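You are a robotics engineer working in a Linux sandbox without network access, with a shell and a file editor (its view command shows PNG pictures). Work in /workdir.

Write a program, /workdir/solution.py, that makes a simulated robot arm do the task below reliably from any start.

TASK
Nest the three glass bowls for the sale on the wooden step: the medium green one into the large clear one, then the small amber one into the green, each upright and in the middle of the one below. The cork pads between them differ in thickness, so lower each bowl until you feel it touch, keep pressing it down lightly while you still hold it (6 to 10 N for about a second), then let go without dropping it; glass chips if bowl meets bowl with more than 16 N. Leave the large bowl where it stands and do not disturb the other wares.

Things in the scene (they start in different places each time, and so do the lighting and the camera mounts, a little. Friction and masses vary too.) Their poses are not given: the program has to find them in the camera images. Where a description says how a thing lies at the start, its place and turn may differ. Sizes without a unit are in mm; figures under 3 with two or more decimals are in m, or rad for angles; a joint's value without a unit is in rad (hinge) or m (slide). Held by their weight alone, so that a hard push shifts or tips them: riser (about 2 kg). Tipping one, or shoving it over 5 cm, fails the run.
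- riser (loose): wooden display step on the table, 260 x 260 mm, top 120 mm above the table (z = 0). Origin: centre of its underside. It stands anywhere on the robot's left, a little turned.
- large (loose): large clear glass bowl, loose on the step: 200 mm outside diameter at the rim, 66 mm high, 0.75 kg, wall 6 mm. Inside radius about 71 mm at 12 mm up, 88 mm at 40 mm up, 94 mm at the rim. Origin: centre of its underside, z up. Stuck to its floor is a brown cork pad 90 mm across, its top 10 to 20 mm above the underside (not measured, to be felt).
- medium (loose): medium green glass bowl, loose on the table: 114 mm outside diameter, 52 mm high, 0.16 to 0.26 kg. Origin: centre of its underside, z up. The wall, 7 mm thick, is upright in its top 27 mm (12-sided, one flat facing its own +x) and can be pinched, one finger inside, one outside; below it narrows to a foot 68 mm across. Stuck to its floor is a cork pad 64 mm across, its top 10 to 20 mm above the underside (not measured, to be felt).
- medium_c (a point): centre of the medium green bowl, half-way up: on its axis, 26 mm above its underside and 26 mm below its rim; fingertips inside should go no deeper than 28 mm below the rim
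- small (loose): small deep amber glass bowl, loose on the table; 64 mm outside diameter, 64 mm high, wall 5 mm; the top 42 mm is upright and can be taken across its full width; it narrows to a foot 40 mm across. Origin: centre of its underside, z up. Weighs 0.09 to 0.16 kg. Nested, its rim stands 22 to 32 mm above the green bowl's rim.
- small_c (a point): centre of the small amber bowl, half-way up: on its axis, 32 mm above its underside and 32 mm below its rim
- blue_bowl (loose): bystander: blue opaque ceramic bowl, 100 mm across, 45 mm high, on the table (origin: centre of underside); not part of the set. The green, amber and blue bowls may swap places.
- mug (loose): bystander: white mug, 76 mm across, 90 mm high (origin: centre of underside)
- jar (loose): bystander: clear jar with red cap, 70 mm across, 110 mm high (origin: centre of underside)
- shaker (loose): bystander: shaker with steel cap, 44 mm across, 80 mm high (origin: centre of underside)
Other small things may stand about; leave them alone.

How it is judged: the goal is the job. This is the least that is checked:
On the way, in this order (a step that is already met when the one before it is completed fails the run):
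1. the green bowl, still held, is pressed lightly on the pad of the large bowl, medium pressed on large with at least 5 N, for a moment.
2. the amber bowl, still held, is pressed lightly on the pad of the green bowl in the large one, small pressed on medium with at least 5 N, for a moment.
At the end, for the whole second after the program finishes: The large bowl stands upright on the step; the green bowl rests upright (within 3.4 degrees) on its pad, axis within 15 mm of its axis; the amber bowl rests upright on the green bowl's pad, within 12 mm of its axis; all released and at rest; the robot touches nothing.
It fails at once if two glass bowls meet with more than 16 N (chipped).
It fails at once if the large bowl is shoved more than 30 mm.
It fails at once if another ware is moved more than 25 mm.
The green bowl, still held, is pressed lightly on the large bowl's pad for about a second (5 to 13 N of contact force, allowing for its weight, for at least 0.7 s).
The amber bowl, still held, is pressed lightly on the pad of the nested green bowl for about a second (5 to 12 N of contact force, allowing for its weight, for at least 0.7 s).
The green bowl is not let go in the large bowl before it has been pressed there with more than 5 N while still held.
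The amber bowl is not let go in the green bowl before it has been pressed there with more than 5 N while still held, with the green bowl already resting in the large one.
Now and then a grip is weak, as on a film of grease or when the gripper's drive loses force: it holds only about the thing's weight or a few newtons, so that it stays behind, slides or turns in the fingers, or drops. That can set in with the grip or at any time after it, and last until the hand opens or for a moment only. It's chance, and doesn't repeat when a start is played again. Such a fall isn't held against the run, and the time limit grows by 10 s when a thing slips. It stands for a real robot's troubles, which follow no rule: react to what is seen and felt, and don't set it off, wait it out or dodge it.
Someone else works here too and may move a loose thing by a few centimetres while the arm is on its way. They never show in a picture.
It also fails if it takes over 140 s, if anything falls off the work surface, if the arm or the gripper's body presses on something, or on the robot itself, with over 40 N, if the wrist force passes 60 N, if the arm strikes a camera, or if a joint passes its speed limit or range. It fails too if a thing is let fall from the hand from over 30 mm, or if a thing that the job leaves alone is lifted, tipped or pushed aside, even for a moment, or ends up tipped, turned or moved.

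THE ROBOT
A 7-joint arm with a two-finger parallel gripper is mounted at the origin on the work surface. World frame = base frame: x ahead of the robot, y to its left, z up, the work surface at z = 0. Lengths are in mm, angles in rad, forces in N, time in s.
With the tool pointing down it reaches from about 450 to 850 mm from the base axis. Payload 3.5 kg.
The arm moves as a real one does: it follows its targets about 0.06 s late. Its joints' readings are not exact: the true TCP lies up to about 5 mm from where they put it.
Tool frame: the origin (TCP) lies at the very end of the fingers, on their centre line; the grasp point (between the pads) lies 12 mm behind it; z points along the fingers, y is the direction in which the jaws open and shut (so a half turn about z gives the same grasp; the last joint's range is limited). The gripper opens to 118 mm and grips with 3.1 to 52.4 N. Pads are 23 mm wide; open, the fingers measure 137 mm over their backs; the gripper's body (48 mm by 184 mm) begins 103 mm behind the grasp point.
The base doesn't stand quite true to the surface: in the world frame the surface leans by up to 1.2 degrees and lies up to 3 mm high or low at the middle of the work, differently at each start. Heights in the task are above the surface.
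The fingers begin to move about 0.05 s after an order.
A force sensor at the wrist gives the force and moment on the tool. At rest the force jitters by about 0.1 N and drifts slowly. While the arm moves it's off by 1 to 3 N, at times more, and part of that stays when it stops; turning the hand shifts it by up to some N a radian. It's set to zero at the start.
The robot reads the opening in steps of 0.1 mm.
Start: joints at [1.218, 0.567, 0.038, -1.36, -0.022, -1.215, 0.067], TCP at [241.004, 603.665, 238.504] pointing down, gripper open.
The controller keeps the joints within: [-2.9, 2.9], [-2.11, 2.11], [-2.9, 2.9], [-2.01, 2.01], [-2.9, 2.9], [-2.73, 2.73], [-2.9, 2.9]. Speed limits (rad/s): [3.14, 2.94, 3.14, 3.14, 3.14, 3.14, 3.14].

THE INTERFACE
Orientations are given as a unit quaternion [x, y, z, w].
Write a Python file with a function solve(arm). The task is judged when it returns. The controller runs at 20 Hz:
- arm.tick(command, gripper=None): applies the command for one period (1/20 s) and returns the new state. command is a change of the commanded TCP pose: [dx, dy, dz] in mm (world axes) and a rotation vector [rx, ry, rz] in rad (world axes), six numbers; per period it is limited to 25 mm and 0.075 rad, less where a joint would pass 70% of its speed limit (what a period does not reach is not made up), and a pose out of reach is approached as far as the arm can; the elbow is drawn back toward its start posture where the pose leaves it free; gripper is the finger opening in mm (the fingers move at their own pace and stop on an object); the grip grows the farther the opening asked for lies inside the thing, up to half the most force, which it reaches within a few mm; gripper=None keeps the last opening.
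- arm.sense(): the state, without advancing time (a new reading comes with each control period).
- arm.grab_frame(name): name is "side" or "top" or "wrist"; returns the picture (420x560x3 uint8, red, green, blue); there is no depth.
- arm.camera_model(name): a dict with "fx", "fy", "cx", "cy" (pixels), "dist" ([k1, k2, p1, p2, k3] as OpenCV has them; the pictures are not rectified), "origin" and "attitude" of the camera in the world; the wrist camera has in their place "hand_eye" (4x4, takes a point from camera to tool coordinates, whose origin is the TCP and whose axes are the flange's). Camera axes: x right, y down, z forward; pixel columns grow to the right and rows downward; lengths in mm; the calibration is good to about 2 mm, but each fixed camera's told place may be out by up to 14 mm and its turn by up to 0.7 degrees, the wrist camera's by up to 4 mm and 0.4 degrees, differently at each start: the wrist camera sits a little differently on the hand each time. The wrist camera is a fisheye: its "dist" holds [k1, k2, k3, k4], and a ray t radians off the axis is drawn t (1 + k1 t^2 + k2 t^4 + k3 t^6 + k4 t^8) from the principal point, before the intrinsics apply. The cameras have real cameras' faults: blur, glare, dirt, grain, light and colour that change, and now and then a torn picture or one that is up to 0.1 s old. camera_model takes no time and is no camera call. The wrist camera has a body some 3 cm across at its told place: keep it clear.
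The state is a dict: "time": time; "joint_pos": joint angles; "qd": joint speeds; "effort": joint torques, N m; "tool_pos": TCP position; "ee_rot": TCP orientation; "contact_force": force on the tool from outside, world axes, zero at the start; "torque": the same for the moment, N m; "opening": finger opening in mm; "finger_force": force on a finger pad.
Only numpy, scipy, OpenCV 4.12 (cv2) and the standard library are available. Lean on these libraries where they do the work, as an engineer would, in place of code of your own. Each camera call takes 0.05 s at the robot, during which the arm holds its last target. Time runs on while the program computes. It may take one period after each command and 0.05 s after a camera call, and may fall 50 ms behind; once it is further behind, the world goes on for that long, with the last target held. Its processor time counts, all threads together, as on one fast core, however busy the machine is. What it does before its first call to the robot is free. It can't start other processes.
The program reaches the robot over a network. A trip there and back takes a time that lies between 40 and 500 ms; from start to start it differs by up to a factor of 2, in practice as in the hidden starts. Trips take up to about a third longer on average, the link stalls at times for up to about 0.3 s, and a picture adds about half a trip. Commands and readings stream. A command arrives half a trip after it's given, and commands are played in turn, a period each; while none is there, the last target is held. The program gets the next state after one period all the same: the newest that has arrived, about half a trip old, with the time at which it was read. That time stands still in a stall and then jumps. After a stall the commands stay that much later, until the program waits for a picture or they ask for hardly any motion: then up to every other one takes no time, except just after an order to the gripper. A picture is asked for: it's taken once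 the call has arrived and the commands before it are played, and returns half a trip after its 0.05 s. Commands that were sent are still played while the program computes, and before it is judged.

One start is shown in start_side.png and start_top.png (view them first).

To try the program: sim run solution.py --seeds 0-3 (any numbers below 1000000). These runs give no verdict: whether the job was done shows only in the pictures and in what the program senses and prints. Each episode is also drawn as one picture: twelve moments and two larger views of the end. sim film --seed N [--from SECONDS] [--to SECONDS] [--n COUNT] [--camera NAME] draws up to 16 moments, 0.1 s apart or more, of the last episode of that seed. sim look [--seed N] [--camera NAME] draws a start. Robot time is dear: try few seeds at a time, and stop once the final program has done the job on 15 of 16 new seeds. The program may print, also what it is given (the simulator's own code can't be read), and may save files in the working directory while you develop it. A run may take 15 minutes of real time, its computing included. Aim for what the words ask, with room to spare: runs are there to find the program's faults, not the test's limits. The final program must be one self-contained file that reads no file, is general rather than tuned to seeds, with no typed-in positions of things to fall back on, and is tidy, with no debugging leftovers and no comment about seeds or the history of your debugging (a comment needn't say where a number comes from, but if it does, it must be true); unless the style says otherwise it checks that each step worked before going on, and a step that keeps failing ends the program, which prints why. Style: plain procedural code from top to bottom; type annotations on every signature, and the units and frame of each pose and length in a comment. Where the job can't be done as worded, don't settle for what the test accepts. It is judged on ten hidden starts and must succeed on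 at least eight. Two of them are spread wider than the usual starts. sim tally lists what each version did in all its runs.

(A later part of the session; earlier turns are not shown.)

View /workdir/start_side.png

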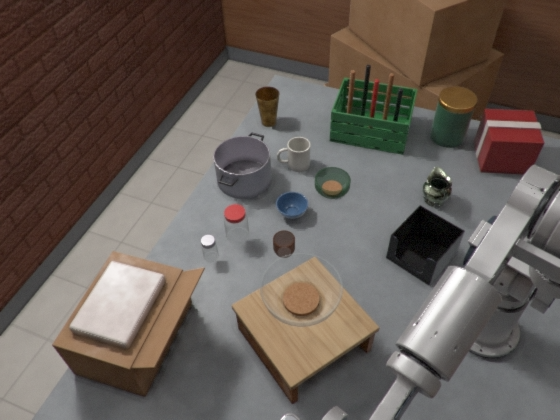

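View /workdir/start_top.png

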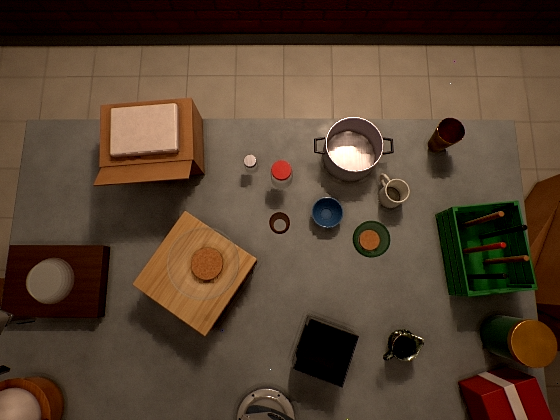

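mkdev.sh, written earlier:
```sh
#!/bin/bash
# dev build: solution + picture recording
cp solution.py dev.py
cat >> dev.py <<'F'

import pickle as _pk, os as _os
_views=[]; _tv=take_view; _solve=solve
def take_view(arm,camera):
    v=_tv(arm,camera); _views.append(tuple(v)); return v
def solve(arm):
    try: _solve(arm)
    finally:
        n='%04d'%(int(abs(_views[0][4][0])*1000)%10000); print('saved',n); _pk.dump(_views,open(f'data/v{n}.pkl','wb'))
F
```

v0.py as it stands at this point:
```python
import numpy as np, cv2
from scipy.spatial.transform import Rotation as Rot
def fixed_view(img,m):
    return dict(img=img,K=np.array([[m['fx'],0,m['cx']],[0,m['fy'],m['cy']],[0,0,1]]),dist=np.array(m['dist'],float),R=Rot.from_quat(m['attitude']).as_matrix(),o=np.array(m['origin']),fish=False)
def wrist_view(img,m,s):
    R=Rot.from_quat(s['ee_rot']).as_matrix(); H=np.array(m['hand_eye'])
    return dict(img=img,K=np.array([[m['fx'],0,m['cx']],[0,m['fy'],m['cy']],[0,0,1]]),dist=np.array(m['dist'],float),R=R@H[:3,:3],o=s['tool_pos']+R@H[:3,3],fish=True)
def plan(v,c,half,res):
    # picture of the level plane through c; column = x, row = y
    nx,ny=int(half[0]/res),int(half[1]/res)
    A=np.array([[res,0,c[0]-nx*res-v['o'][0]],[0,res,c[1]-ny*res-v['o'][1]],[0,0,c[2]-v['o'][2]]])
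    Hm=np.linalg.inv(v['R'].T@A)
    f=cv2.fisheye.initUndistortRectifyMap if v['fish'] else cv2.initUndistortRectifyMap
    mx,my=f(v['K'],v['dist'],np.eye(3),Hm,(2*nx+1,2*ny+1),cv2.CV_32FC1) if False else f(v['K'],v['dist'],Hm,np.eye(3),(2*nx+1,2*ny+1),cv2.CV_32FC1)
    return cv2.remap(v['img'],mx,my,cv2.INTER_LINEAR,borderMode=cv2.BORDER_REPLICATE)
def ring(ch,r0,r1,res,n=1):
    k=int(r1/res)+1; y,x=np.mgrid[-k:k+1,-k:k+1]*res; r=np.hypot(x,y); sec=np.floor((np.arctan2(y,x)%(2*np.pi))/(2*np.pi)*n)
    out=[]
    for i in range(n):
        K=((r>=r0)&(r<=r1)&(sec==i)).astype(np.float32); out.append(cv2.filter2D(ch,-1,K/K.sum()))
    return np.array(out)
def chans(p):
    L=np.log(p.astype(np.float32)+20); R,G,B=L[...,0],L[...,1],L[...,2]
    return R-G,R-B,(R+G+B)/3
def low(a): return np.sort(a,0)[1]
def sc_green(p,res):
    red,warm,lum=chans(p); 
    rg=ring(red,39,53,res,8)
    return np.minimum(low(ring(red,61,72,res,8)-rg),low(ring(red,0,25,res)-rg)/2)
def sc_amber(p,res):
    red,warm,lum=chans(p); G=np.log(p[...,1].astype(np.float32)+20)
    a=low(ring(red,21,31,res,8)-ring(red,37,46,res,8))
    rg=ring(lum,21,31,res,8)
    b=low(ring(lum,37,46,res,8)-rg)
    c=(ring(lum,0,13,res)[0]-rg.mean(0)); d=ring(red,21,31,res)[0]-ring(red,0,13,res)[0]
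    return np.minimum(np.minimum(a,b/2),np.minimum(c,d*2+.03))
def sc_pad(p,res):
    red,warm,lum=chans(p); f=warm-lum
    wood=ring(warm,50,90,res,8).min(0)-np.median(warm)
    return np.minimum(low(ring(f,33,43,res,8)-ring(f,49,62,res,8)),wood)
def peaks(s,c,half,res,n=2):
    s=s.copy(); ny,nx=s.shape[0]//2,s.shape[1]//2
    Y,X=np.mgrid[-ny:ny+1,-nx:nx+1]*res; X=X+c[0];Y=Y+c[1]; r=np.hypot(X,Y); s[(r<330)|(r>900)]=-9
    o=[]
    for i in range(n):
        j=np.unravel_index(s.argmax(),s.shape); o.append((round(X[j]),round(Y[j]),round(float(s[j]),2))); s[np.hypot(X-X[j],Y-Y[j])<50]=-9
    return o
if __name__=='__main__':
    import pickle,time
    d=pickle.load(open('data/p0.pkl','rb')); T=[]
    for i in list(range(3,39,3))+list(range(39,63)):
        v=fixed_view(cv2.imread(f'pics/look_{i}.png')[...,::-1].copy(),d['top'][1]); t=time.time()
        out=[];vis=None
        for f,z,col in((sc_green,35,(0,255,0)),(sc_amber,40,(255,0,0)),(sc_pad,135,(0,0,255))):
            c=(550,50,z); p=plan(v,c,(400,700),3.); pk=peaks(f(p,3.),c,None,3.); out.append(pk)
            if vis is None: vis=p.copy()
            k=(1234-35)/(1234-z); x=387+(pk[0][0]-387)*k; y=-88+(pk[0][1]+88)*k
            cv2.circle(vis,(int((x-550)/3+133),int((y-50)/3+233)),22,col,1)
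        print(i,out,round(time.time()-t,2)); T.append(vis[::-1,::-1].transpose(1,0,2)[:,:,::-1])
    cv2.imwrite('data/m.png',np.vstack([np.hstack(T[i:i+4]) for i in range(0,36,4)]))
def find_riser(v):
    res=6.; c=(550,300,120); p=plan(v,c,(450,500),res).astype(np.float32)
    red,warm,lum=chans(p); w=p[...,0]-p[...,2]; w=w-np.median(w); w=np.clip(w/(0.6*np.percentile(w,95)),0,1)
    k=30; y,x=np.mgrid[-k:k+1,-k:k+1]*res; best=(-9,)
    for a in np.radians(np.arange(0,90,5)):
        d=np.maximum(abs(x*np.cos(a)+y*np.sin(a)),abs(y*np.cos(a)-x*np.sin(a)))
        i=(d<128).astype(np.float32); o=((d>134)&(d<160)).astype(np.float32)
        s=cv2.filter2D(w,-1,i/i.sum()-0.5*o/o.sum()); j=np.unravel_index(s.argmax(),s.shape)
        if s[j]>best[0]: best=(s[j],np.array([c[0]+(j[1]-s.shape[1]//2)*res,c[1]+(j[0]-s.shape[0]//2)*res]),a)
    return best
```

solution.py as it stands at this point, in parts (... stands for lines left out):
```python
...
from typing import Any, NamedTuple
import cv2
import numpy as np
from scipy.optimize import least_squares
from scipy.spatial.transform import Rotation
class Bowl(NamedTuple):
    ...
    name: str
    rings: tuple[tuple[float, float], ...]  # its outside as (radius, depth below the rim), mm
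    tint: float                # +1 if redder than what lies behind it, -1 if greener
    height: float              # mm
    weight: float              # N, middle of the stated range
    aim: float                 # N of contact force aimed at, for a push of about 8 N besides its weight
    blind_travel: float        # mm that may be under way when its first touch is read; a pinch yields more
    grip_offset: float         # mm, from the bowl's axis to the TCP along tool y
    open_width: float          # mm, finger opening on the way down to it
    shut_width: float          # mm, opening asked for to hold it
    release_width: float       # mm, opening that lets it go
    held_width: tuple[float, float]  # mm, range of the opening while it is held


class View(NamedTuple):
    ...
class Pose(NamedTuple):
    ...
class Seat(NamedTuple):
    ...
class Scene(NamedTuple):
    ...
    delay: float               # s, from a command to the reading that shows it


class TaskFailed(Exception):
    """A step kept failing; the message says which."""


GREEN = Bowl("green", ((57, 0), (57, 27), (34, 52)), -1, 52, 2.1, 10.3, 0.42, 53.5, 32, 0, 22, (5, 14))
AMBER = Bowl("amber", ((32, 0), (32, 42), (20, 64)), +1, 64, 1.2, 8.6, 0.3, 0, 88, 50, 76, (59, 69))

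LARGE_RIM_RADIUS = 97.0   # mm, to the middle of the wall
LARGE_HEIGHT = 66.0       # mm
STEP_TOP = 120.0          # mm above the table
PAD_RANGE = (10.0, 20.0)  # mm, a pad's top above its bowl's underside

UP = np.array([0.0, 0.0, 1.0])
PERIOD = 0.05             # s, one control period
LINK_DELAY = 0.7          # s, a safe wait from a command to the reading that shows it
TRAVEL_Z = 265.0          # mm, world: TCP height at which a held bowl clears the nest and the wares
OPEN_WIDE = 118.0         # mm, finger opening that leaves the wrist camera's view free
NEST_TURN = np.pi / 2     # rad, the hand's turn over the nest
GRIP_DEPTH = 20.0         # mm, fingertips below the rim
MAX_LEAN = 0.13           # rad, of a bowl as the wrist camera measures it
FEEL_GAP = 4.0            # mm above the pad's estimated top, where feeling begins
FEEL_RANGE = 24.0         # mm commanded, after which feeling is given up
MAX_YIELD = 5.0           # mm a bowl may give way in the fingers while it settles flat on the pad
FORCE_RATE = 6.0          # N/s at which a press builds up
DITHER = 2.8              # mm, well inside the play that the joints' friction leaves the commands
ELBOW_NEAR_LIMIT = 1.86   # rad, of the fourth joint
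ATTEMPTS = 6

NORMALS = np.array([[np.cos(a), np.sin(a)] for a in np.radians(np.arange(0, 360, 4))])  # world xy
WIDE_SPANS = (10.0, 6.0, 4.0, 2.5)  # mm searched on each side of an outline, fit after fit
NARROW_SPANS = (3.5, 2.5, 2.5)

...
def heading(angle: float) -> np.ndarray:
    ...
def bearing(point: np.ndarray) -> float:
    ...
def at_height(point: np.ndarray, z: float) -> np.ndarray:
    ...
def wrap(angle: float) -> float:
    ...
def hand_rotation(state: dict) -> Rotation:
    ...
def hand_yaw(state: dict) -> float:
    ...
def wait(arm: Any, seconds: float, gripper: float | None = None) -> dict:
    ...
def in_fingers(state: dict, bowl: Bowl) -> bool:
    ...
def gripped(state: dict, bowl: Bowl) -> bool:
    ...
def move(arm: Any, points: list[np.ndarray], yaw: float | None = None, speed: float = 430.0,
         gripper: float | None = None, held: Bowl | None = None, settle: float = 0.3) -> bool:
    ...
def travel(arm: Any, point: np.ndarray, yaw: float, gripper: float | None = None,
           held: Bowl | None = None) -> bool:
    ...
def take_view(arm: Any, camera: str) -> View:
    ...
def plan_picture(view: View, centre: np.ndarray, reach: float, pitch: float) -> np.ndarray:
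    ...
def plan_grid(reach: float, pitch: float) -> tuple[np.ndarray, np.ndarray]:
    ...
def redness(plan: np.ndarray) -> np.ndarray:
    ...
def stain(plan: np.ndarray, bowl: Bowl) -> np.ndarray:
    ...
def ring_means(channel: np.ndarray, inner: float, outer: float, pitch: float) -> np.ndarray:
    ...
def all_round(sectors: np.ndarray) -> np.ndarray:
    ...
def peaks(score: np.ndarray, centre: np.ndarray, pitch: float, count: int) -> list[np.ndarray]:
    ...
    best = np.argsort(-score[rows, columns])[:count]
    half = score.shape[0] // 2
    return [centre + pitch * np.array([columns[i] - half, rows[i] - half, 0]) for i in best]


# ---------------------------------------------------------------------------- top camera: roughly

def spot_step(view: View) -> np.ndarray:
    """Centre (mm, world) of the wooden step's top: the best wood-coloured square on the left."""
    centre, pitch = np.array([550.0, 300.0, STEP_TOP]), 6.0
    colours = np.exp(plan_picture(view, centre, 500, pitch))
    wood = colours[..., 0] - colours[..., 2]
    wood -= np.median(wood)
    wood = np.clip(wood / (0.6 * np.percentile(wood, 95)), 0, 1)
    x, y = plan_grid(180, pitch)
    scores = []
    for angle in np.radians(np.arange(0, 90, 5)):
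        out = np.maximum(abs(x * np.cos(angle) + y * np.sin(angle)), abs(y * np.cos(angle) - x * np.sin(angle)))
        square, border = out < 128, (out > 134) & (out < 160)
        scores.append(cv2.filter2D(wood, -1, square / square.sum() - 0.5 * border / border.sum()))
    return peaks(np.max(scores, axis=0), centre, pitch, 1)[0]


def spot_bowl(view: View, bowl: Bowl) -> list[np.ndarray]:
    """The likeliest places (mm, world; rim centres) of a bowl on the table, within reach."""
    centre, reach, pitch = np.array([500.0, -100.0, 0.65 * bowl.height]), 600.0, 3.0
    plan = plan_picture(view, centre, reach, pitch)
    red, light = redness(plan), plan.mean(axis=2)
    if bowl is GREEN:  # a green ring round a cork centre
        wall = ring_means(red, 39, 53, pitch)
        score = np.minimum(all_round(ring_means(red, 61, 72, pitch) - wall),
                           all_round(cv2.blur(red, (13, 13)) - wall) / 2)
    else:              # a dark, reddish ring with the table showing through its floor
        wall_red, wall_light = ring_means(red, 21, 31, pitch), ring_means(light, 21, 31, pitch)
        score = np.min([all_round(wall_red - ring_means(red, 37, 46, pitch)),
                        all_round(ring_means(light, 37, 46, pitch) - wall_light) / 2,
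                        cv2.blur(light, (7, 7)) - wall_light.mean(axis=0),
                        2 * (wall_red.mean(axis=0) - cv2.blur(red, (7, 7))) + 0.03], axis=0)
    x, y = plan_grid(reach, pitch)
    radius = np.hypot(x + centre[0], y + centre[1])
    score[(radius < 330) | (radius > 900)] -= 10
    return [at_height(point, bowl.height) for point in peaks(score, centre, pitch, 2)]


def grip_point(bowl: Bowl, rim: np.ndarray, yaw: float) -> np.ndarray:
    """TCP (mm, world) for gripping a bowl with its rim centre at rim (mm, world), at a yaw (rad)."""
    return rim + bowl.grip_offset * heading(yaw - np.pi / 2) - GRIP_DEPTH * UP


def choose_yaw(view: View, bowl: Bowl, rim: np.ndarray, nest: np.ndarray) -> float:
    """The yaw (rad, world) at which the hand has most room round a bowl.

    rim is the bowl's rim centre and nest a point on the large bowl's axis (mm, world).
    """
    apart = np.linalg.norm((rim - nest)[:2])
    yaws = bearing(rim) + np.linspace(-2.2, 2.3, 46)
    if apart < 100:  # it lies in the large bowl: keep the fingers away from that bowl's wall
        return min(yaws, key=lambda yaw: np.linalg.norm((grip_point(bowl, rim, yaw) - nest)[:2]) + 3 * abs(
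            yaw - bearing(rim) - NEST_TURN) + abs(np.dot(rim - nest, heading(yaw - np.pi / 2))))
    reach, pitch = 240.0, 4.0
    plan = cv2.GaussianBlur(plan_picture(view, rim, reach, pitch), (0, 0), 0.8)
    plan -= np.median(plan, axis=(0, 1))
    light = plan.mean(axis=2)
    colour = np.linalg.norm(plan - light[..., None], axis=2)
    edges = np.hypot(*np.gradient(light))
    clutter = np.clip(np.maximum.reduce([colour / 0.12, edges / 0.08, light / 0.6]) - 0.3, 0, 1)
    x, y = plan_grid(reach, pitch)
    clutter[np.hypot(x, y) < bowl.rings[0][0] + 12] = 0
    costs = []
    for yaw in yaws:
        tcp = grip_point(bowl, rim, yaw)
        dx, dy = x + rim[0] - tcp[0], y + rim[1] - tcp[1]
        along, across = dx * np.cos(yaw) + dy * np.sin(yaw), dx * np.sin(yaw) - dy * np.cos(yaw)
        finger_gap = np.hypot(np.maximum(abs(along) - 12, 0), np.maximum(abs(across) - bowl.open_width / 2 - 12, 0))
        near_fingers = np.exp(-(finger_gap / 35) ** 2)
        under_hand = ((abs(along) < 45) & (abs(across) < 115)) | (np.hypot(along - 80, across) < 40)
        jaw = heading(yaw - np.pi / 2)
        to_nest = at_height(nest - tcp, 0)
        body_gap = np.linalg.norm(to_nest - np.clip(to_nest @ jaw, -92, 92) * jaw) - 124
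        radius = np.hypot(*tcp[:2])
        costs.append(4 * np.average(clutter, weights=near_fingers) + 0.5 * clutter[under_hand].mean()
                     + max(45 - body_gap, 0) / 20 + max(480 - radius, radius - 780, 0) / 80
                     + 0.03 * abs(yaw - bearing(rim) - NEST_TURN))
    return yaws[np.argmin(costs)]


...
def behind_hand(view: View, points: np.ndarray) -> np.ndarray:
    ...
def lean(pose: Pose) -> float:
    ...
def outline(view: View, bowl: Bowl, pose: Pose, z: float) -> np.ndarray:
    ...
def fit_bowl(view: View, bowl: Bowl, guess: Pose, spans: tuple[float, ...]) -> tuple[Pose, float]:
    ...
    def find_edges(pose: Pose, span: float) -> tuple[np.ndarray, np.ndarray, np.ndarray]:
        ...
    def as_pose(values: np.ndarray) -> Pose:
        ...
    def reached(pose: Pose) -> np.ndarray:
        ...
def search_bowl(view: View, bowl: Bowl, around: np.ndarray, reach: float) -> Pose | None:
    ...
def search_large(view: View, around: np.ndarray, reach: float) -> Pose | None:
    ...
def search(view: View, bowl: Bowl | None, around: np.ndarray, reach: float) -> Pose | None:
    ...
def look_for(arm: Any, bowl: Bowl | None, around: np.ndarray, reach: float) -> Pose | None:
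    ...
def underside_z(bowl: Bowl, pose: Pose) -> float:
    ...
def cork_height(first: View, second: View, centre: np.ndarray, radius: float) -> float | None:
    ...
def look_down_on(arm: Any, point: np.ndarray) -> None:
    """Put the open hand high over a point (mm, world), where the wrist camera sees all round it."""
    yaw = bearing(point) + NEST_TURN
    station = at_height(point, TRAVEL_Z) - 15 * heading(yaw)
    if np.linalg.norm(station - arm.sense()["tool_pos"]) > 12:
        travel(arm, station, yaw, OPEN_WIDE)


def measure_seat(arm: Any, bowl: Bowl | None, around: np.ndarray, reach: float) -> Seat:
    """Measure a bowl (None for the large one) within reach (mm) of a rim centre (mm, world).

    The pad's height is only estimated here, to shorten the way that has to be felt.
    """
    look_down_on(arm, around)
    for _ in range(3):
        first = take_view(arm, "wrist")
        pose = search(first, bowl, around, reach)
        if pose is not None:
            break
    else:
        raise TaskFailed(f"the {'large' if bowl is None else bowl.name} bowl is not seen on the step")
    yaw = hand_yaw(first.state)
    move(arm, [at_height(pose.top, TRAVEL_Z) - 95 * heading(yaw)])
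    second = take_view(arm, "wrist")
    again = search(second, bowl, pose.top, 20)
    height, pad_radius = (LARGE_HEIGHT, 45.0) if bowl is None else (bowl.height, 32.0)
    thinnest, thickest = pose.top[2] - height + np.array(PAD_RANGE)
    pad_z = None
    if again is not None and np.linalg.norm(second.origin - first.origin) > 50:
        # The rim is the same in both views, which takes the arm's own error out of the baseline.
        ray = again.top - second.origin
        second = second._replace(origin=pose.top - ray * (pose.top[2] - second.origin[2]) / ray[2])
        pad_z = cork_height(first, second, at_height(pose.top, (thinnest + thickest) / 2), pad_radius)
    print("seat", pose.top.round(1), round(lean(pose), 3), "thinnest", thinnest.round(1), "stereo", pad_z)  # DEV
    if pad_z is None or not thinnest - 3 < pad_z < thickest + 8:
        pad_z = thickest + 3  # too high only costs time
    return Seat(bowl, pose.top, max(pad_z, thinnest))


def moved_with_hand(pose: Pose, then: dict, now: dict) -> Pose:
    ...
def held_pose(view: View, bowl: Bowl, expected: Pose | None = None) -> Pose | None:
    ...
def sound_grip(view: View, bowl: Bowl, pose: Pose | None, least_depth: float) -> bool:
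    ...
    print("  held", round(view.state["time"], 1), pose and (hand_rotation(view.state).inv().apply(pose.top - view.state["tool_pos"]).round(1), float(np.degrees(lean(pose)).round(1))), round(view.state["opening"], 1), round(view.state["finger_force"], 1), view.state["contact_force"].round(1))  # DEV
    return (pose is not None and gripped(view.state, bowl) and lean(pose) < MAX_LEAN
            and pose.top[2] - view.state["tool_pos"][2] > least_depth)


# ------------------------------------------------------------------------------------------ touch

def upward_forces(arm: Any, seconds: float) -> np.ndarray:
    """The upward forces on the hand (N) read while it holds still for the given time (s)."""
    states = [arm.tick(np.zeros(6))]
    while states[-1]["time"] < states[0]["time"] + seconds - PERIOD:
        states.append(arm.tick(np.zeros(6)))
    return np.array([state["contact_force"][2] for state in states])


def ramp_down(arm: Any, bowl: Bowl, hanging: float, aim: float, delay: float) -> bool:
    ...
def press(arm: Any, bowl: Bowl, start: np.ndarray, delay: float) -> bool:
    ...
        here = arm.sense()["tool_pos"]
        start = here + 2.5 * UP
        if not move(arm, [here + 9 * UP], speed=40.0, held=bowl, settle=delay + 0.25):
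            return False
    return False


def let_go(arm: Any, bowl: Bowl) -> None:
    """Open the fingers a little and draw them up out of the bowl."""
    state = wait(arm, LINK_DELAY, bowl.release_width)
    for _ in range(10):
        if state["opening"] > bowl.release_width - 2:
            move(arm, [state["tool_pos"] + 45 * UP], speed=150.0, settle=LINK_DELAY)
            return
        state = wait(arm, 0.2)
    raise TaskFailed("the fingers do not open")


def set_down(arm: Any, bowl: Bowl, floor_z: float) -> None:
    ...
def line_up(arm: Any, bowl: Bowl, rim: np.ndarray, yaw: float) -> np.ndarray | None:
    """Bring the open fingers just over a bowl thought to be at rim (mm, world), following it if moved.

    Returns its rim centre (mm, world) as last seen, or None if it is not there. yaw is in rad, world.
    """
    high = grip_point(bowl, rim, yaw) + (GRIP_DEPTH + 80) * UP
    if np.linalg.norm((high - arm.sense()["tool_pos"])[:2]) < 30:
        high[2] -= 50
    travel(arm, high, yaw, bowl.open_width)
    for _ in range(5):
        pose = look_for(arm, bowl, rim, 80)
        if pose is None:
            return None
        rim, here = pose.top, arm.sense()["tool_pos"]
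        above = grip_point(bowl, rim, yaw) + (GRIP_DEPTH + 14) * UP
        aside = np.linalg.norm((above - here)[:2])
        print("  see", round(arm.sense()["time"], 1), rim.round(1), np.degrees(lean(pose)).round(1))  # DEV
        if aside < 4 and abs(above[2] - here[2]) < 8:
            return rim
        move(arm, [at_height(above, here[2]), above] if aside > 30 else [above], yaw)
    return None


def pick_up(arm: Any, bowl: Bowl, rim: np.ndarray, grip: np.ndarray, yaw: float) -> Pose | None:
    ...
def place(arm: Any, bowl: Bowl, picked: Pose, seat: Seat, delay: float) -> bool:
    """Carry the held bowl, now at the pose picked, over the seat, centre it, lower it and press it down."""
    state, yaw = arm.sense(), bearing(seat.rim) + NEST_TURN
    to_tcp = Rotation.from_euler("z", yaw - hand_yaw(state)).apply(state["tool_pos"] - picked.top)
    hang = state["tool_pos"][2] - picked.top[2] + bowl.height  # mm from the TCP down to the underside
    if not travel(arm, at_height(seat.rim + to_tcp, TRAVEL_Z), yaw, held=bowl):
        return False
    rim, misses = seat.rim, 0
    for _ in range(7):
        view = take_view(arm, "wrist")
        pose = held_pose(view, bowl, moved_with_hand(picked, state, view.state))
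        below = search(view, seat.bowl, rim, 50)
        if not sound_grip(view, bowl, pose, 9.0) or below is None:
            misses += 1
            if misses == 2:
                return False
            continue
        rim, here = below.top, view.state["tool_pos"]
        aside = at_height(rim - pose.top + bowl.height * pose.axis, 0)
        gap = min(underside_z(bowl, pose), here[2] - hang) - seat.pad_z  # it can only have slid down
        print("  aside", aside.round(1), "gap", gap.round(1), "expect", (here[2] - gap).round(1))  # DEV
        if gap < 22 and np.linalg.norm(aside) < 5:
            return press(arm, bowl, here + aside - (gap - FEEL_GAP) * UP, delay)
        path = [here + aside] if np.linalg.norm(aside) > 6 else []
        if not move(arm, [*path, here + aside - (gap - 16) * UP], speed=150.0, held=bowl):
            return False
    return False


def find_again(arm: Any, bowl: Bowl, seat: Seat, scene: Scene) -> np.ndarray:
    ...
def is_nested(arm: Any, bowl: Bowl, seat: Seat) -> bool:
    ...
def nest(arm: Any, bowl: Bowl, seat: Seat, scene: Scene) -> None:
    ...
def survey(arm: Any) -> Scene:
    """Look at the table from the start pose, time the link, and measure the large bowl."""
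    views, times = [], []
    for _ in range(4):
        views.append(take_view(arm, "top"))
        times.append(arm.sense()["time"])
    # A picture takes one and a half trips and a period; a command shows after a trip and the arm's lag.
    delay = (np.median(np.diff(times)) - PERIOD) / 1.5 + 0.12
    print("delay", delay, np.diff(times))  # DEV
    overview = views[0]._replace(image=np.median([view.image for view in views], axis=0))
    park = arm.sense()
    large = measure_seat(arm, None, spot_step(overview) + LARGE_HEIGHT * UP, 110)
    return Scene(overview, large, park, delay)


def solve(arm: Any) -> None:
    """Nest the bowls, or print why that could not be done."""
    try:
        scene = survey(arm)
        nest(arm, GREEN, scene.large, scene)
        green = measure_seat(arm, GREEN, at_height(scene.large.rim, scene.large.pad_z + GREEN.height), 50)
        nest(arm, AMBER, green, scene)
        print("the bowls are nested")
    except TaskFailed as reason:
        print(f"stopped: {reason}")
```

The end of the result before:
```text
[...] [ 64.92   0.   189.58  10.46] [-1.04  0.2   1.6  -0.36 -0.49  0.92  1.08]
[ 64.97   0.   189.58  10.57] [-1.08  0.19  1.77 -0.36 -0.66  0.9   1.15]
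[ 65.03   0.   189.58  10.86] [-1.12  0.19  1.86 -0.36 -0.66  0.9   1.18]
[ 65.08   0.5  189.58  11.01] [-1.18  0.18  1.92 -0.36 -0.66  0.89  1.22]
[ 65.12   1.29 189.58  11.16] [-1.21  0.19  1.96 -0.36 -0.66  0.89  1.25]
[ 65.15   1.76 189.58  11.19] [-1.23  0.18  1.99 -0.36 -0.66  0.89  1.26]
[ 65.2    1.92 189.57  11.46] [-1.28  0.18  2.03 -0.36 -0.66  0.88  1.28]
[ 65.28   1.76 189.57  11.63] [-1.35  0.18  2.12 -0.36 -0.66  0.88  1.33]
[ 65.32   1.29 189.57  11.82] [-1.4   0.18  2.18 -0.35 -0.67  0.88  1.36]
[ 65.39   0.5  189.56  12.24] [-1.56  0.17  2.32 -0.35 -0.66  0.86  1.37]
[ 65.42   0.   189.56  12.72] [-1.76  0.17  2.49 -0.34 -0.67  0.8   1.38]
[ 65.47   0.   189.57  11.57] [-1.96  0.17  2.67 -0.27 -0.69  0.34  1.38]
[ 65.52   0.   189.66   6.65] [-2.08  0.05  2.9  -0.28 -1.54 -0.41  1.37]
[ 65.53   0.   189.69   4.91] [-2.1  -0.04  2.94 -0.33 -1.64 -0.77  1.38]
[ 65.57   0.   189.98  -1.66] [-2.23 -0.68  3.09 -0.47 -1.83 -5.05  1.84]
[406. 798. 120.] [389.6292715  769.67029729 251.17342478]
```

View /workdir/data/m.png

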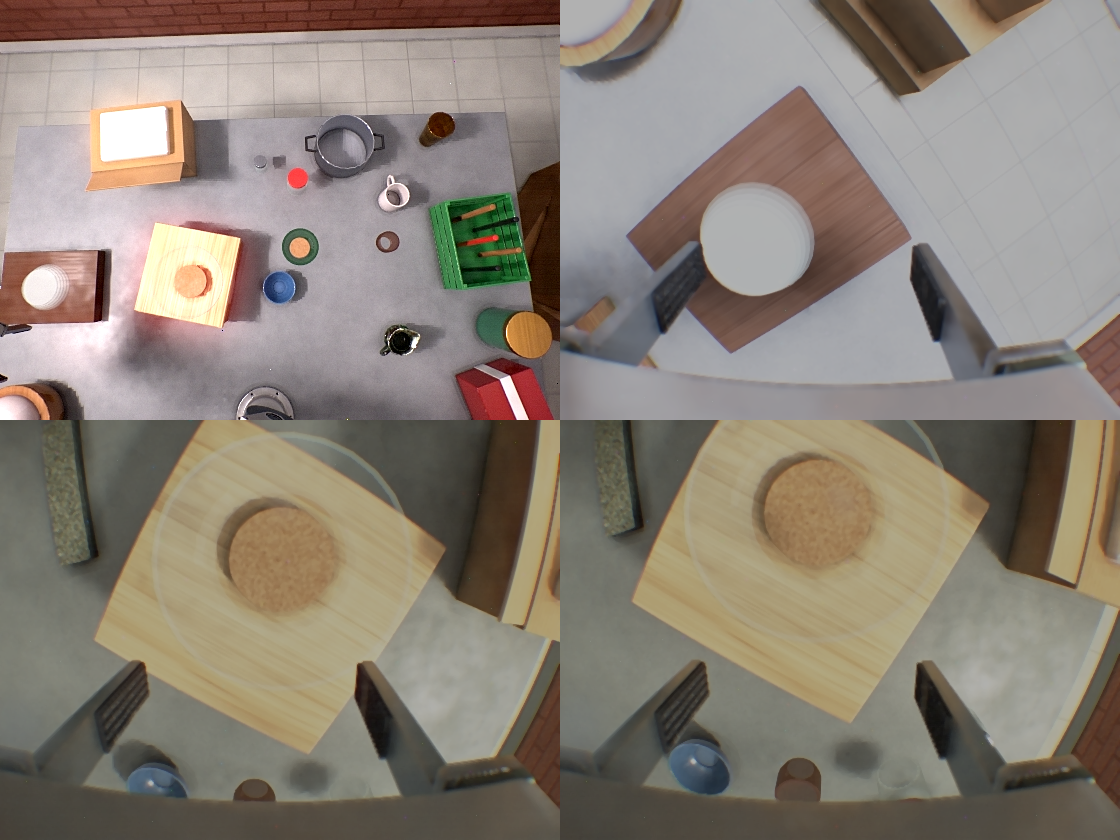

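```bash
cd /workdir; python3 - <<'E'
import numpy as np,pickle,glob
from solution import *
np.set_printoptions(linewidth=250,suppress=True,precision=3)
X=[];Y=[];E=[]
for f in sorted(glob.glob('data/l????.npy')):
    n=f[6:10]; L=np.load(f); V=[View(*v).state for v in pickle.load(open(f'data/v{n}.pkl','rb'))]; V=[s for s in V if s]
    for a,b in zip(V,V[1:]):
        if a['finger_force']>10 and b['finger_force']>10 and a['tool_pos'][2]<90 and b['tool_pos'][2]>250:
            tu=lambda s: wrap(hand_yaw(s)-bearing(s['tool_pos'])); db=bearing(b['tool_pos'])-bearing(a['tool_pos'])
            i=np.searchsorted(L[:,0],b['time']+12.5); i=min(i,len(L)-1); 
            if L[i,13]<-1.8: continue
            X.append([db,tu(b)-tu(a)]); Y.append(b['joint_pos'][2]-L[i,12]); print(n,np.array([bearing(a['tool_pos']),tu(a),a['joint_pos'][2],bearing(b['tool_pos']),*X[-1],b['joint_pos'][2],L[i,12]]))
X=np.array(X);Y=np.array(Y); c=np.linalg.lstsq(X,Y,rcond=None)[0]; print(c,(Y-X@c).std())
E
```

```text
1749 [-0.608  1.628 -0.204  0.31   0.917 -0.057  0.11  -0.027]
1749 [-0.346  0.321 -0.104  0.31   0.656  1.251  0.224 -0.06 ]
2104 [-0.301  1.742 -0.16   0.639  0.94  -0.175  0.157  0.035]
2104 [-0.409 -0.093 -0.043  0.634  1.043  1.665  0.375  0.007]
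3123 [-0.259  0.84  -0.058  0.362  0.621  0.721  0.215 -0.036]
3365 [-0.734  1.85  -0.026  0.376  1.11  -0.28   0.18  -0.011]
3365 [-0.262  0.585 -0.071  0.376  0.638  0.988  0.233 -0.044]
4484 [-0.211 -0.587 -0.216  0.425  0.636  2.154  0.277 -0.018]
4484 [-0.586  1.64  -0.638  0.417  1.003 -0.064 -0.225 -0.064]
4765 [-0.432  0.174 -0.324  0.41   0.843  1.396  0.188 -0.022]
4765 [-0.867  2.281 -0.05   0.408  1.275 -0.71   0.146 -0.057]
4839 [-0.557  1.59  -0.233  0.262  0.819 -0.017  0.082 -0.013]
4839 [-0.257  0.403 -0.216  0.265  0.523  1.168  0.151 -0.046]
5093 [-0.677  2.134 -0.004  0.188  0.865 -0.559  0.111 -0.001]
5093 [-0.393 -0.327 -0.11   0.193  0.586  1.9    0.267 -0.031]
7138 [-0.314  1.383 -0.084  0.451  0.765  0.186  0.179 -0.011]
7138 [-0.319  1.386 -0.048  0.447  0.767  0.187  0.19  -0.011]
7138 [-0.22   0.175 -0.019  0.449  0.669  1.396  0.286 -0.043]
8980 [-0.874  1.611 -0.078  0.641  1.514 -0.046  0.25  -0.038]
9084 [-0.417 -0.365 -0.033  0.262  0.68   1.94   0.337 -0.009]
9084 [-0.763  2.315 -0.022  0.265  1.028 -0.744  0.1   -0.046]
9116 [-0.801  2.257 -0.02   0.308  1.11  -0.68   0.117 -0.051]
[0.173 0.105] 0.0820384473654067
```

```bash
cd /workdir; sed -n '1,75p' out.txt | grep -v -e track | sed 's/array//' | sed -n '22,56p'; sim tally | tail -5; python3 - <<'E'
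import numpy as np,pickle
from solution import *
V=[View(*v) for v in pickle.load(open('data/v3123.pkl','rb'))]
for v in V:
    if v.state and in_fingers(v.state,AMBER):
        p=held_pose(v,AMBER); r=hand_rotation(v.state).inv(); print(round(v.state['time'],1),r.apply(p.top-v.state['tool_pos']).round(1),np.degrees(r.apply(p.axis)[:2]).round(1),v.state['opening'],v.state['finger_force'])
E
```

```text
      lean 1.1 floor 125.5
      cork 0.86 0.26
    seat [478.  176.7 176.5] 0.017 thinnest 134.5 stereo 139.92222839185575
    amber [ 479. -289.   64.] turn 1.6
      see 55.0 [ 487.  -283.5   58.7] 0.8
      see 56.7 [ 486.5 -283.    57.7] 0.5
      held 59.7 (([  3. ,  -0. , -19.7]), 0.9) 62.2 26.2 [ 0.1  0.2 -1.4]
      held 64.0 (([  3. ,  -0. , -19.7]), 1.0) 62.2 26.2 [ 0.  -0.1 -0.6]
      aside [1.1 2.1 0. ] gap 79.5 expect 184.6
      held 65.9 (([  3. ,  -0. , -19.7]), 0.8) 62.2 26.2 [-0.1 -0.1 -1.1]
      aside [ 0.5 -0.6  0. ] gap 15.3 expect 184.5
      slide [1.8 3.8 3.3 3.9 2.5 4.1 3.5 3.5 3.2 3.1 4.4 3.6 3.9 3.  3.7 3.  3.6 3.9
     3.3 3.2 3.3 4.6 3.7 3.7 3.8 3.4 3.9 3.8 3.6 4.5 3.8 3.9 3.9 3.  2.9 3.7
     3.3 3.2 3.3 3.9 3.1 3.9 4.  3.3 4.2 3.6]
      then [3.4 3.6 3.8 3.7 3.7] [0.1 0.1 2.4]
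    amber bowl slipped or could not be seated
    amber [ 486. -283.   58.] turn 1.58
      see 102.8 [ 486.4 -279.4   57.2] 0.4
      see 104.3 [ 488.6 -279.9   58.2] 0.5
      held 107.4 (([ -2.4,   0.1, -22.6]), 0.3) 62.2 26.2 [ 0.3  0.7 -1.4]
      held 111.7 (([ -2.4,   0.1, -22.6]), 0.3) 62.2 26.2 [-0.3 -0.1 -1.1]
      aside [2.3 1.7 0. ] gap 82.5 expect 181.4
      held 113.5 (([ -2.4,   0.1, -22.6]), 0.3) 62.2 26.2 [-0.1  0.2 -1.5]
      aside [-0.1 -2.   0. ] gap 15.5 expect 181.4
      stop 130.7 178.66 sent 8.08 k 6.9 fly 0.27 [5.  4.6 3.8 5.  4.8 5.1 3.8 4.  4.3 8. ] j4 -1.82 2.8
      then [10.1 10.1 10.2 10.1 10.2 10.1 10.1 10.1 10.1 10.1 10.1 10.  10.1 10.1] [-1.4 -0.1  8.9]
    amber bowl pressed on the pad with 10.1 N, its weight included
    amber bowl stands 0.3 mm from the middle
      lean 1.3 floor 138.6
    the bowls are nested
    saved 3123 peak read 9.2 [131.2  -1.4  -0.    9.1]
seed 31: ran (85.06 s, 1.1 s of it while the program computed)
  peaks (forces smoothed over 0.04 s; joint_speed as a share of its limit): {'wrist_N': 8.27, 'joint_speed': 0.29}; upsets: ['medium was moved 18 mm at 11.3 s']
  printed:
    delay 0.5088666666666666 [0.5917 0.6333 0.6833]
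version 10, dev.py: 1 runs, on seeds 13; peak wrist force 17 N, highest fall 0 mm, largest shift of a thing to be left alone 0 mm
version 11, dev.py: 6 runs, on seeds 16-21; peak wrist force 22 N, highest fall 0 mm, largest shift of a thing to be left alone 1 mm
version 12, dev.py: 4 runs, on seeds 11,16,18,29; peak wrist force 12 N, highest fall 0 mm, largest shift of a thing to be left alone 0 mm
version 13, dev.py: 8 runs, on seeds 30-37; peak wrist force 16 N, highest fall 0 mm, largest shift of a thing to be left alone 0 mm
The program as it stands hasn't run.
59.7 [  3.   -0.  -19.7] [ 0.9 -0.2] 62.244 26.1994670110289
64.0 [  3.8   0.4 -20.3] [1.8 0.1] 62.244 26.199648751644418
65.9 [ -0.8  -0.5 -16.9] [-4.5 -0.9] 62.244 26.19996845663991
94.9 [  2.   -0.2 -24.6] [-0.3 -0.6] 62.244 26.198557593743317
107.4 [ -2.4   0.1 -22.6] [-0.2  0.2] 62.244 26.199061100778636
111.7 [ -3.1   0.2 -22. ] [-1.4  0.3] 62.244 26.199078859062865
113.5 [ -4.6  -0.2 -21.1] [-3.3 -0.4] 62.244 26.199123461265117
```

```bash
cd /workdir; python3 - <<'E'
s=open('solution.py').read()
def R(a,b):
    global s
    assert a in s,a; s=s.replace(a,b)
def rep(a,b,new):
    global s
    i=s.index(a); j=s.index(b,i); s=s[:i]+new+s[j:]
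rep('def upward_forces','def let_go','''def resting_force(arm: Any, seconds: float) -> float:
    """The upward force on the hand (N) while it holds still for the given time (s)."""
    return float(np.median([arm.tick(np.zeros(6))["contact_force"][2] for _ in range(round(seconds / PERIOD))]))


def ramp_down(arm: Any, bowl: Bowl, hanging: float, aim: float, delay: float) -> bool:
    """Lower the held bowl slowly, in one unbroken motion, until it meets the pad with about aim (N).

    It stops when the force read, plus what the commands of the last delay (s) will add, is enough.
    At this speed the joints would stick and then jump by several newtons, so the command is dithered:
    the joints then follow in small steps. With the elbow near its limit the dither would shake the
    arm, and is left out. hanging is the upward force (N) with the bowl in the air.
    False if the bowl is lost, slides in the fingers or meets nothing.
    """
    dither = DITHER if abs(arm.sense()["joint_pos"][3]) < ELBOW_NEAR_LIMIT else 0.0
    state = arm.tick([0, 0, dither / 2, 0, 0, 0])
    shows_at, sent = [state["time"] + delay], [0.0]  # s and mm: when each depth commanded will be read
    touches, reached = [], False                     # (depth played in mm, force in N) since the touch
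    while in_fingers(state, bowl) and sent[-1] < FEEL_RANGE:
        played, force = np.interp(state["time"], shows_at, sent), state["contact_force"][2] - hanging
        touches = [*touches, (played, force)] if force > 1.3 else []
        speed = min(bowl.blind_travel / delay, 1.2)  # mm/s
        if touches:
            recent = np.array([touch for touch in touches if touch[0] > played - 0.4])
            stiffness = np.clip(np.polyfit(*recent.T, 1)[0], 4, 16) if np.ptp(recent[:, 0]) > 0.15 else 13.0  # N/mm
            reached = force > 2.5 and force + stiffness * (sent[-1] - played) > aim
            if reached or played - touches[0][0] > bowl.most_yield:
                print("  stop" if reached else "  SLIDE", round(state["time"], 1), state["tool_pos"][2].round(2), "sent", round(sent[-1], 2), "k", round(stiffness, 1), "fly", round(sent[-1] - played, 2), np.round([t[1] for t in touches[-8:]], 1), "j4", state["joint_pos"][3].round(2), dither)  # DEV
                break
            speed = min(speed, FORCE_RATE / max(stiffness, 8))
        arm.tick([0, 0, -speed * PERIOD - dither, 0, 0, 0])
        state = arm.tick([0, 0, -speed * PERIOD + dither, 0, 0, 0])
        shows_at.append(shows_at[-1] + 2 * PERIOD)
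        sent.append(sent[-1] + 2 * speed * PERIOD)
    arm.tick([0, 0, 0.4 - dither / 2, 0, 0, 0])  # leave the command where the arm is, so it doesn't creep
    return reached


def hold_press(arm: Any, bowl: Bowl, hanging: float, delay: float) -> tuple[bool, float]:
    """Hold still and watch the force on the pad; hanging (N) and delay (s) as for ramp_down.

    Returns whether it stayed in range for HOLD_TIME, and the force (N). Returns at once if it is too hard.
    """
    began, good = arm.sense()["time"], []  # good: (time in s, force in N) since it came into range
    while True:
        state = arm.tick(np.zeros(6))
        force = state["contact_force"][2] - hanging
        if force > PRESS_RANGE[1] + bowl.weight or not in_fingers(state, bowl):
            print("  hard", np.round([g[1] for g in good], 1), round(force, 1))  # DEV
            return False, force
        if force > PRESS_RANGE[0]:
            good.append((state["time"], force))
            if state["time"] - good[0][0] >= HOLD_TIME:
                print("  good", np.round([g[1] for g in good[::2]], 1))  # DEV
                return True, float(np.mean(good, axis=0)[1])
        elif state["time"] - began > delay + 0.3:
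            print("  light", np.round([g[1] for g in good], 1), round(force, 1))  # DEV
            return False, force
        else:
            good = []


def press(arm: Any, bowl: Bowl, start: np.ndarray, delay: float) -> bool:
    """Feel for the pad with the held bowl and press it there lightly for about a second.

    Feeling begins with the TCP at start (mm, world); delay (s) is the link's. The force can't be
    trimmed once the joints have stopped, so a press that misses is lifted off and made again.
    """
    aim, in_the_air = bowl.aim, resting_force(arm, 0.15)
    for _ in range(5):
        if not move(arm, [start], speed=20.0, held=bowl, settle=delay + 0.1):
            return False
        hanging, clearance = resting_force(arm, 0.25), 3.0
        if hanging < in_the_air + 2.0:  # not touching yet, as it should be
            reached = ramp_down(arm, bowl, hanging, aim, delay)
            pressed, force = hold_press(arm, bowl, hanging, delay)
            if pressed:
                print(f"{bowl.name} bowl pressed on the pad with {force:.1f} N, its weight included")
                return True
            if not reached and force < PRESS_RANGE[0]:
                return False
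            aim, clearance = aim + (0.4 if force < aim else -0.8), 1.5
        start = arm.sense()["tool_pos"] + clearance * UP
        for rise in (5.0, 4.0):  # mm; the joints' friction takes up the first few
            arm.tick([0, 0, rise, 0, 0, 0])
        wait(arm, delay + 0.4)
    return False


''')
R('''    grip_offset: float ''','''    most_yield: float          # mm it may give way in the fingers while it settles flat on the pad
    grip_offset: float ''')
rep('GREEN = Bowl','LARGE_RIM_RADIUS =','''GREEN = Bowl("green", rings=((57, 0), (57, 27), (34, 52)), tint=-1, height=52, weight=2.1, aim=10.0,
             blind_travel=0.42, most_yield=5.0, grip_offset=53.5,
             open_width=32, shut_width=0, release_width=22, held_width=(5, 14))
AMBER = Bowl("amber", rings=((32, 0), (32, 42), (20, 64)), tint=+1, height=64, weight=1.2, aim=8.4,
             blind_travel=0.3, most_yield=3.0, grip_offset=0,
             open_width=88, shut_width=50, release_width=76, held_width=(59, 69))

''')
rep('MAX_YIELD','FORCE_RATE =','''PRESS_RANGE = (6.0, 10.0)  # N: at least the first on the pad, at most the second besides the bowl's weight
HOLD_TIME = 0.8           # s read in range; the press goes on until the order to let go arrives
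''')
R("ELBOW_NEAR_LIMIT = 1.86","ELBOW_NEAR_LIMIT = 1.79")
R('''    state, yaw = arm.sense(), bearing(seat.rim) + NEST_TURN
''','''    state, turn = arm.sense(), NEST_TURN
    if bowl.grip_offset == 0:
        # Any turn will do. Turning against the base's swing leaves the elbow in its usual posture;
        # otherwise the controller would still be drawing it back during the press.
        swing = bearing(seat.rim) - bearing(state["tool_pos"])
        turn = np.clip(wrap(hand_yaw(state) - bearing(state["tool_pos"])) - 1.3 * swing, -2.0, 2.3)
    yaw = bearing(seat.rim) + turn
''')
rep('def spot_step','def spot_bowl','''def within_reach(score: np.ndarray, centre: np.ndarray, reach: float, pitch: float) -> np.ndarray:
    """A plan picture's score, lowered wherever the arm can't work; the other arguments as for that picture."""
    x, y = plan_grid(reach, pitch)
    radius = np.hypot(x + centre[0], y + centre[1])
    return score - 10 * ((radius < 330) | (radius > 860))


def spot_step(view: View) -> list[np.ndarray]:
    """The likeliest centres (mm, world) of the step's top: squares of light wood on the robot's left."""
    centre, reach, pitch = np.array([450.0, 400.0, STEP_TOP]), 520.0, 6.0
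    colours = np.exp(plan_picture(view, centre, reach, pitch))
    warm, light = colours[..., 0] - colours[..., 2], colours.mean(axis=2)
    warm -= np.median(warm)
    wood = np.clip(warm / (0.4 * np.percentile(warm, 95)), 0, 1) * np.minimum(light / np.median(light), 1) ** 2
    x, y = plan_grid(180, pitch)
    scores = []
    for angle in np.radians(np.arange(0, 90, 5)):
        out = np.maximum(abs(x * np.cos(angle) + y * np.sin(angle)), abs(y * np.cos(angle) - x * np.sin(angle)))
        square, border = out < 128, (out > 134) & (out < 160)
        scores.append(cv2.filter2D(wood, -1, square / square.sum() - 0.5 * border / border.sum()))
    return peaks(within_reach(np.max(scores, axis=0), centre, reach, pitch), centre, pitch, 3)


''')
rep('''    x, y = plan_grid(reach, pitch)
    radius = np.hypot(x + centre[0], y + centre[1])
    score[(radius''','def grip_point','''    points = peaks(within_reach(score, centre, reach, pitch), centre, pitch, 2)
    return [at_height(point, bowl.height) for point in points]


''')
R('''def measure_seat(arm: Any, bowl: Bowl | None, around: np.ndarray, reach: float) -> Seat:
    """Measure a bowl (None for the large one) within reach (mm) of a rim centre (mm, world).
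''','''def measure_seat(arm: Any, bowl: Bowl | None, places: list[np.ndarray], reach: float) -> Seat:
    """Measure a bowl (None for the large one) whose rim centre is within reach (mm) of one of the places (mm, world).
''')
R('''    look_down_on(arm, around)
    for _ in range(3):
        first''','''    for around in np.repeat(places, 3, axis=0):
        look_down_on(arm, around)
        first''')
R('''    yaw = hand_yaw(first.state)
    move(arm, [at_height(pose.top, TRAVEL_Z) - 95 * heading(yaw)])
''','''    # The second view is 80 mm from the first, on the side that keeps the bowl in the picture.
    ahead, here = heading(hand_yaw(first.state)), first.state["tool_pos"]
    move(arm, [here + (80 if (pose.top - here) @ ahead > 40 else -80) * ahead])
''')
R(" and np.linalg.norm(second.origin - first.origin) > 50","")
R("spot_step(overview) + LARGE_HEIGHT * UP, 110","[top + LARGE_HEIGHT * UP for top in spot_step(overview)], 110")
R("GREEN, at_height(scene.large.rim, scene.large.pad_z + GREEN.height), 50","GREEN, [at_height(scene.large.rim, scene.large.pad_z + GREEN.height)], 50")
R('''        high[2] -= 50
''','''        high[2] -= 66  # the hand has just been there
''')
open('solution.py','w').write(s)
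E
python3 - <<'E'
import pickle,glob,numpy as np,cv2
from solution import *
for f in sorted(glob.glob('data/v????.pkl')):
    V=[View(*v) for v in pickle.load(open(f,'rb'))]; w=[v for v in V if v.state][0]
    print(f[6:10],spot_step(V[0])[0][:2],w.state['tool_pos'][:2].round(),end=' | ')
print()
import v0
d=pickle.load(open('data/p0.pkl','rb')); m=v0.fixed_view(None,d['top'][1])
for i in list(range(3,39,3))+list(range(39,63)):
    im=cv2.imread(f'pics/look_{i}.png')[...,::-1].copy(); m['img']=im
    print(int(np.linalg.norm(spot_step(View(im,m['K'],m['dist'],m['R'],m['o'],None))[0][:2]-v0.find_riser(m)[1])),end=' ')
E
./mkdev.sh; cat > show.sh <<'E'
grep -v -e track -e cork -e '  see' -e 'held.*2[2-8]\.. \[' -e '^    delay' -e 'gap [5-9].\.' -e 'gap 1..\.' -e printed -e drawn -e '  lean' out.txt | sed 's/array//; s/(forces smoothed.*limit)//'
E
sim run dev.py --seeds 35,37-41 > out.txt; bash show.sh
```

```text
0304 [444. 310.] [451. 294.] | 1749 [522. 202.] [526. 189.] | 2104 [462. 316.] [469. 299.] | 3123 [450. 208.] [461. 195.] | 3365 [498. 160.] [501. 141.] | 3423 [396. 184.] [407. 172.] | 4484 [516. 220.] [521. 207.] | 4765 [498. 190.] [508. 177.] | 4839 [492. 148.] [501. 129.] | 5093 [540. 142.] [548. 129.] | 6910 [366. 250.] [373. 233.] | 7138 [444. 220.] [455. 202.] | 7445 [498. 280.] [503. 269.] | 7598 [414. 214.] [420. 196.] | 8920 [432. 214.] [391. 769.] | 8980 [414. 280.] [421. 264.] | 8985 [486. 340.] [493. 330.] | 9084 [558. 178.] [561. 164.] | 9116 [450. 160.] [453. 141.] | 9972 [426. 130.] [435. 118.] | 
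5 5 4 2 2 4 4 4 4 5 4 10 5 4 4 4 4 2 2 2 2 4 4 4 2 4 4 5 5 2 4 4 5 5 4 4 seed 35: ran (86.29 s, 1.5 s of it while the program computed)
  peaks : {'wrist_N': 13.73, 'joint_speed': 0.29}; upsets: ['medium was moved 22 mm at 11.1 s']
    seat [403.1 297.  182.9] 0.0 thinnest 126.9 stereo 130.49397742773596
    green [ 335. -391.   52.] turn 1.6
      aside [-0.1 -0.1  0. ] gap 15.0 expect 164.0
      stop 35.1 163.7 sent 5.26 k 7.2 fly 0.39 [5.5 4.9 4.6 5.4 5.6 6.2 6.9 7.6] j4 -1.73 2.8
      good [7.7 8.1 8.3 8.2 9.3 9.3 9.2 9.3 9.6]
    green bowl pressed on the pad with 8.9 N, its weight included
    green bowl stands 0.3 mm from the middle
    seat [404.6 295.7 182.2] 0.013 thinnest 140.2 stereo 148.40840187848391
    amber [410. -91.  64.] turn 0.9
      aside [1.6 2.9 0. ] gap 14.6 expect 192.4
      stop 73.2 190.16 sent 6.87 k 15.7 fly 0.25 [1.9 2.9 3.  4.6 4.1 5.7] j4 -1.82 2.8
      hard [ 6.   6.8  6.8  6.8  7.7  8.3  8.6  9.2  9.4  9.8 10.8 11.1] 12.0
      stop 80.4 190.22 sent 1.84 k 13.0 fly 0.29 [2.  3.6 4.2] j4 -1.83 0.0
      good [ 6.1  6.9  7.6  8.1  8.6  9.1  9.5  9.8 10.3]
    amber bowl pressed on the pad with 8.5 N, its weight included
    amber bowl stands 3.4 mm from the middle
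    the bowls are nested
    saved 8980 peak read 14.0 [74.8 -3.8 -1.5 13.4]
seed 37: ran (77.43 s, 1.29 s of it while the program computed)
  peaks : {'wrist_N': 7.76, 'joint_speed': 0.28}
    seat [402.7 198.1 173.9] 0.0 thinnest 117.9 stereo 131.0505853637003
    green [ 512. -118.   52.] turn 1.5
      aside [-0.1 -1.2  0. ] gap 16.1 expect 163.2
      stop 36.0 159.17 sent 8.98 k 6.8 fly 0.46 [4.8 4.7 5.3 5.4 6.6 6.8 7.1 7.1] j4 -1.86 0.0
      good [7.4 8.2 8.7 9.2 9.  8.9 9.  8.9]
    green bowl pressed on the pad with 8.7 N, its weight included
    green bowl stands 0.9 mm from the middle
    seat [404.4 199.  177.7] 0.032 thinnest 135.7 stereo 139.04766200613756
    amber [ 521. -394.   64.] turn -0.1
      aside [-0.1  0.   0. ] gap 15.4 expect 187.1
      stop 72.0 186.6 sent 4.85 k 13.0 fly 0.29 [7.2] j4 -1.95 0.0
      good [7.5 7.4 7.3 7.3 7.2 7.1 7.1 7. ]
    amber bowl pressed on the pad with 7.2 N, its weight included
    amber bowl stands 1.3 mm from the middle
    the bowls are nested
    saved 8920 peak read 7.9 [36.4  2.2 -0.1  7.6]
seed 38: ran (72.33 s, 1.35 s of it while the program computed)
  peaks : {'wrist_N': 7.48, 'joint_speed': 0.27}; upsets: ['medium was moved 34 mm at 9.8 s']
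    seat [461.9 169.  178. ] 0.0 thinnest 122.0 stereo 125.55766795319158
    green [ 488. -157.   52.] turn 1.9
      aside [0.8 0.3 0. ] gap 14.8 expect 157.9
      stop 31.5 157.67 sent 5.34 k 12.1 fly 0.35 [1.8 2.6 2.7 3.3 4.6 5.4 6.2 7.5] j4 -1.75 2.8
      good [7.9 7.9 8.3 8.8 9.3 9.1 9.  9.  8.9]
    green bowl pressed on the pad with 8.8 N, its weight included
    green bowl stands 2.0 mm from the middle
    seat [463.1 172.4 176.1] 0.029 thinnest 134.1 stereo 137.91271483451862
    amber [ 575. -277.   64.] turn 0.2
      aside [1.  0.3 0. ] gap 15.2 expect 184.7
      stop 66.9 183.46 sent 5.85 k 13.0 fly 0.31 [7.3] j4 -1.85 0.0
      good [7.7 7.8 8.3 8.4 8.3 8.3 8.3 8.3 8.3]
    amber bowl pressed on the pad with 8.2 N, its weight included
    amber bowl stands 1.4 mm from the middle
    the bowls are nested
    saved 4703 peak read 7.6 [68.1 -2.2 -0.1  7.3]
seed 39: ran (68.73 s, 1.23 s of it while the program computed)
  peaks : {'wrist_N': 7.89, 'joint_speed': 0.3}
    seat [511.4 281.4 186.1] 0.0 thinnest 130.1 stereo 134.8411507131629
    green [ 533. -112.   52.] turn -0.6
      aside [1.9 1.9 0. ] gap 15.1 expect 167.2
      stop 31.7 168.69 sent 3.91 k 12.0 fly 0.32 [2.6 2.6 2.5 4.6 4.  4.6 7.2] j4 -1.5 2.8
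      good [6.2 6.4 6.9 8.3 6.5 6.8 7.  7.  7. ]
    green bowl pressed on the pad with 7.1 N, its weight included
    green bowl stands 0.6 mm from the middle
    seat [511.4 281.2 186.8] 0.007 thinnest 144.8 stereo 152.87601833027236
    amber [ 677. -100.   64.] turn -0.3
      aside [0.9 0.5 0. ] gap 14.5 expect 197.3
      stop 63.4 198.1 sent 4.83 k 14.3 fly 0.23 [2.1 4.2 4.1 4.  7.2] j4 -1.61 2.8
      good [7.6 7.6 7.6 9.3 8.8 8.9 8.9 8.9 8.8]
    amber bowl pressed on the pad with 8.4 N, its weight included
    amber bowl stands 1.5 mm from the middle
    the bowls are nested
    saved 5931 peak read 8.3 [63.8 -1.3 -0.5  8.2]
seed 40: ran (79.44 s, 1.28 s of it while the program computed)
  peaks : {'wrist_N': 9.87, 'joint_speed': 0.28}
    seat [464.4 266.4 177.8] 0.0 thinnest 121.8 stereo 130.40776900239297
    green [ 344. -310.   52.] turn 1.6
      held 16.4 (([ -2.5, -55.9,  -2.7]), 1.6) 6.9 5.5 [-0.4  0.  -0.6]
      held 16.9 (([ -2.4, -56. ,  -2.4]), 1.7) 6.9 5.5 [-0.   0.1 -0.5]
    green bowl was not gripped properly
    green [ 358. -293.   55.] turn 1.55
      aside [2.2 1.3 0. ] gap 15.4 expect 163.4
      stop 40.2 162.99 sent 5.32 k 4.0 fly 0.37 [7.3 7.3 7.7 7.8 7.9 8.1 8.2 8.8] j4 -1.62 2.8
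      good [ 9.   8.7  9.2  9.7 10.1 10.1 10.5 10.2 10.3]
    green bowl pressed on the pad with 9.8 N, its weight included
    green bowl stands 1.4 mm from the middle
    seat [466.3 267.4 181.5] 0.038 thinnest 139.5 stereo 142.94901526636676
    amber [ 572. -310.   64.] turn 2.2
      aside [0.9 0.7 0. ] gap 14.7 expect 187.2
      stop 73.9 186.5 sent 6.02 k 13.7 fly 0.26 [1.3 2.6 3.4 4.1 4.7 5.  8.1] j4 -1.74 2.8
      good [ 9.1  8.9  9.8  9.8 11.1 10.9 10.9 10.8 10.8]
    amber bowl pressed on the pad with 10.3 N, its weight included
    amber bowl stands 3.0 mm from the middle
    the bowls are nested
    saved 2112 peak read 10.0 [74.4 -1.5  1.6  9.8]
seed 41: ran (72.77 s, 1.48 s of it while the program computed)
  peaks : {'wrist_N': 8.25, 'joint_speed': 0.28}; upsets: ['medium was moved 15 mm at 9.6 s']
    seat [469.2 190.7 181.6] 0.0 thinnest 125.6 stereo 131.51656045502125
    green [ 557. -103.   52.] turn 0.0
      aside [-0.3  0.3  0. ] gap 15.1 expect 164.9
      stop 33.9 162.22 sent 7.54 k 6.4 fly 0.33 [5.4 5.7 6.2 6.  6.4 7.4 7.5 8.3] j4 -1.71 2.8
      good [ 8.7  8.5  9.3  9.2  9.7  9.7 10.  10.1 10. ]
    green bowl pressed on the pad with 9.4 N, its weight included
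    green bowl stands 1.7 mm from the middle
    seat [470.6 191.4 180.1] 0.03 thinnest 138.1 stereo 146.10481867303474
    amber [ 542. -331.   64.] turn 2.3
      aside [0.6 1.2 0. ] gap 14.4 expect 190.6
      stop 66.8 189.7 sent 6.11 k 16.0 fly 0.23 [2.4 2.1 2.1 6.2] j4 -1.81 0.0
      good [6.1 6.1 6.1 6.  6.1 6.1 6.1 6.2 6.1]
    amber bowl pressed on the pad with 6.1 N, its weight included
    amber bowl stands 2.4 mm from the middle
    the bowls are nested
    saved 5881 peak read 7.9 [34.6  1.9  1.6  7.5]
6 run
```

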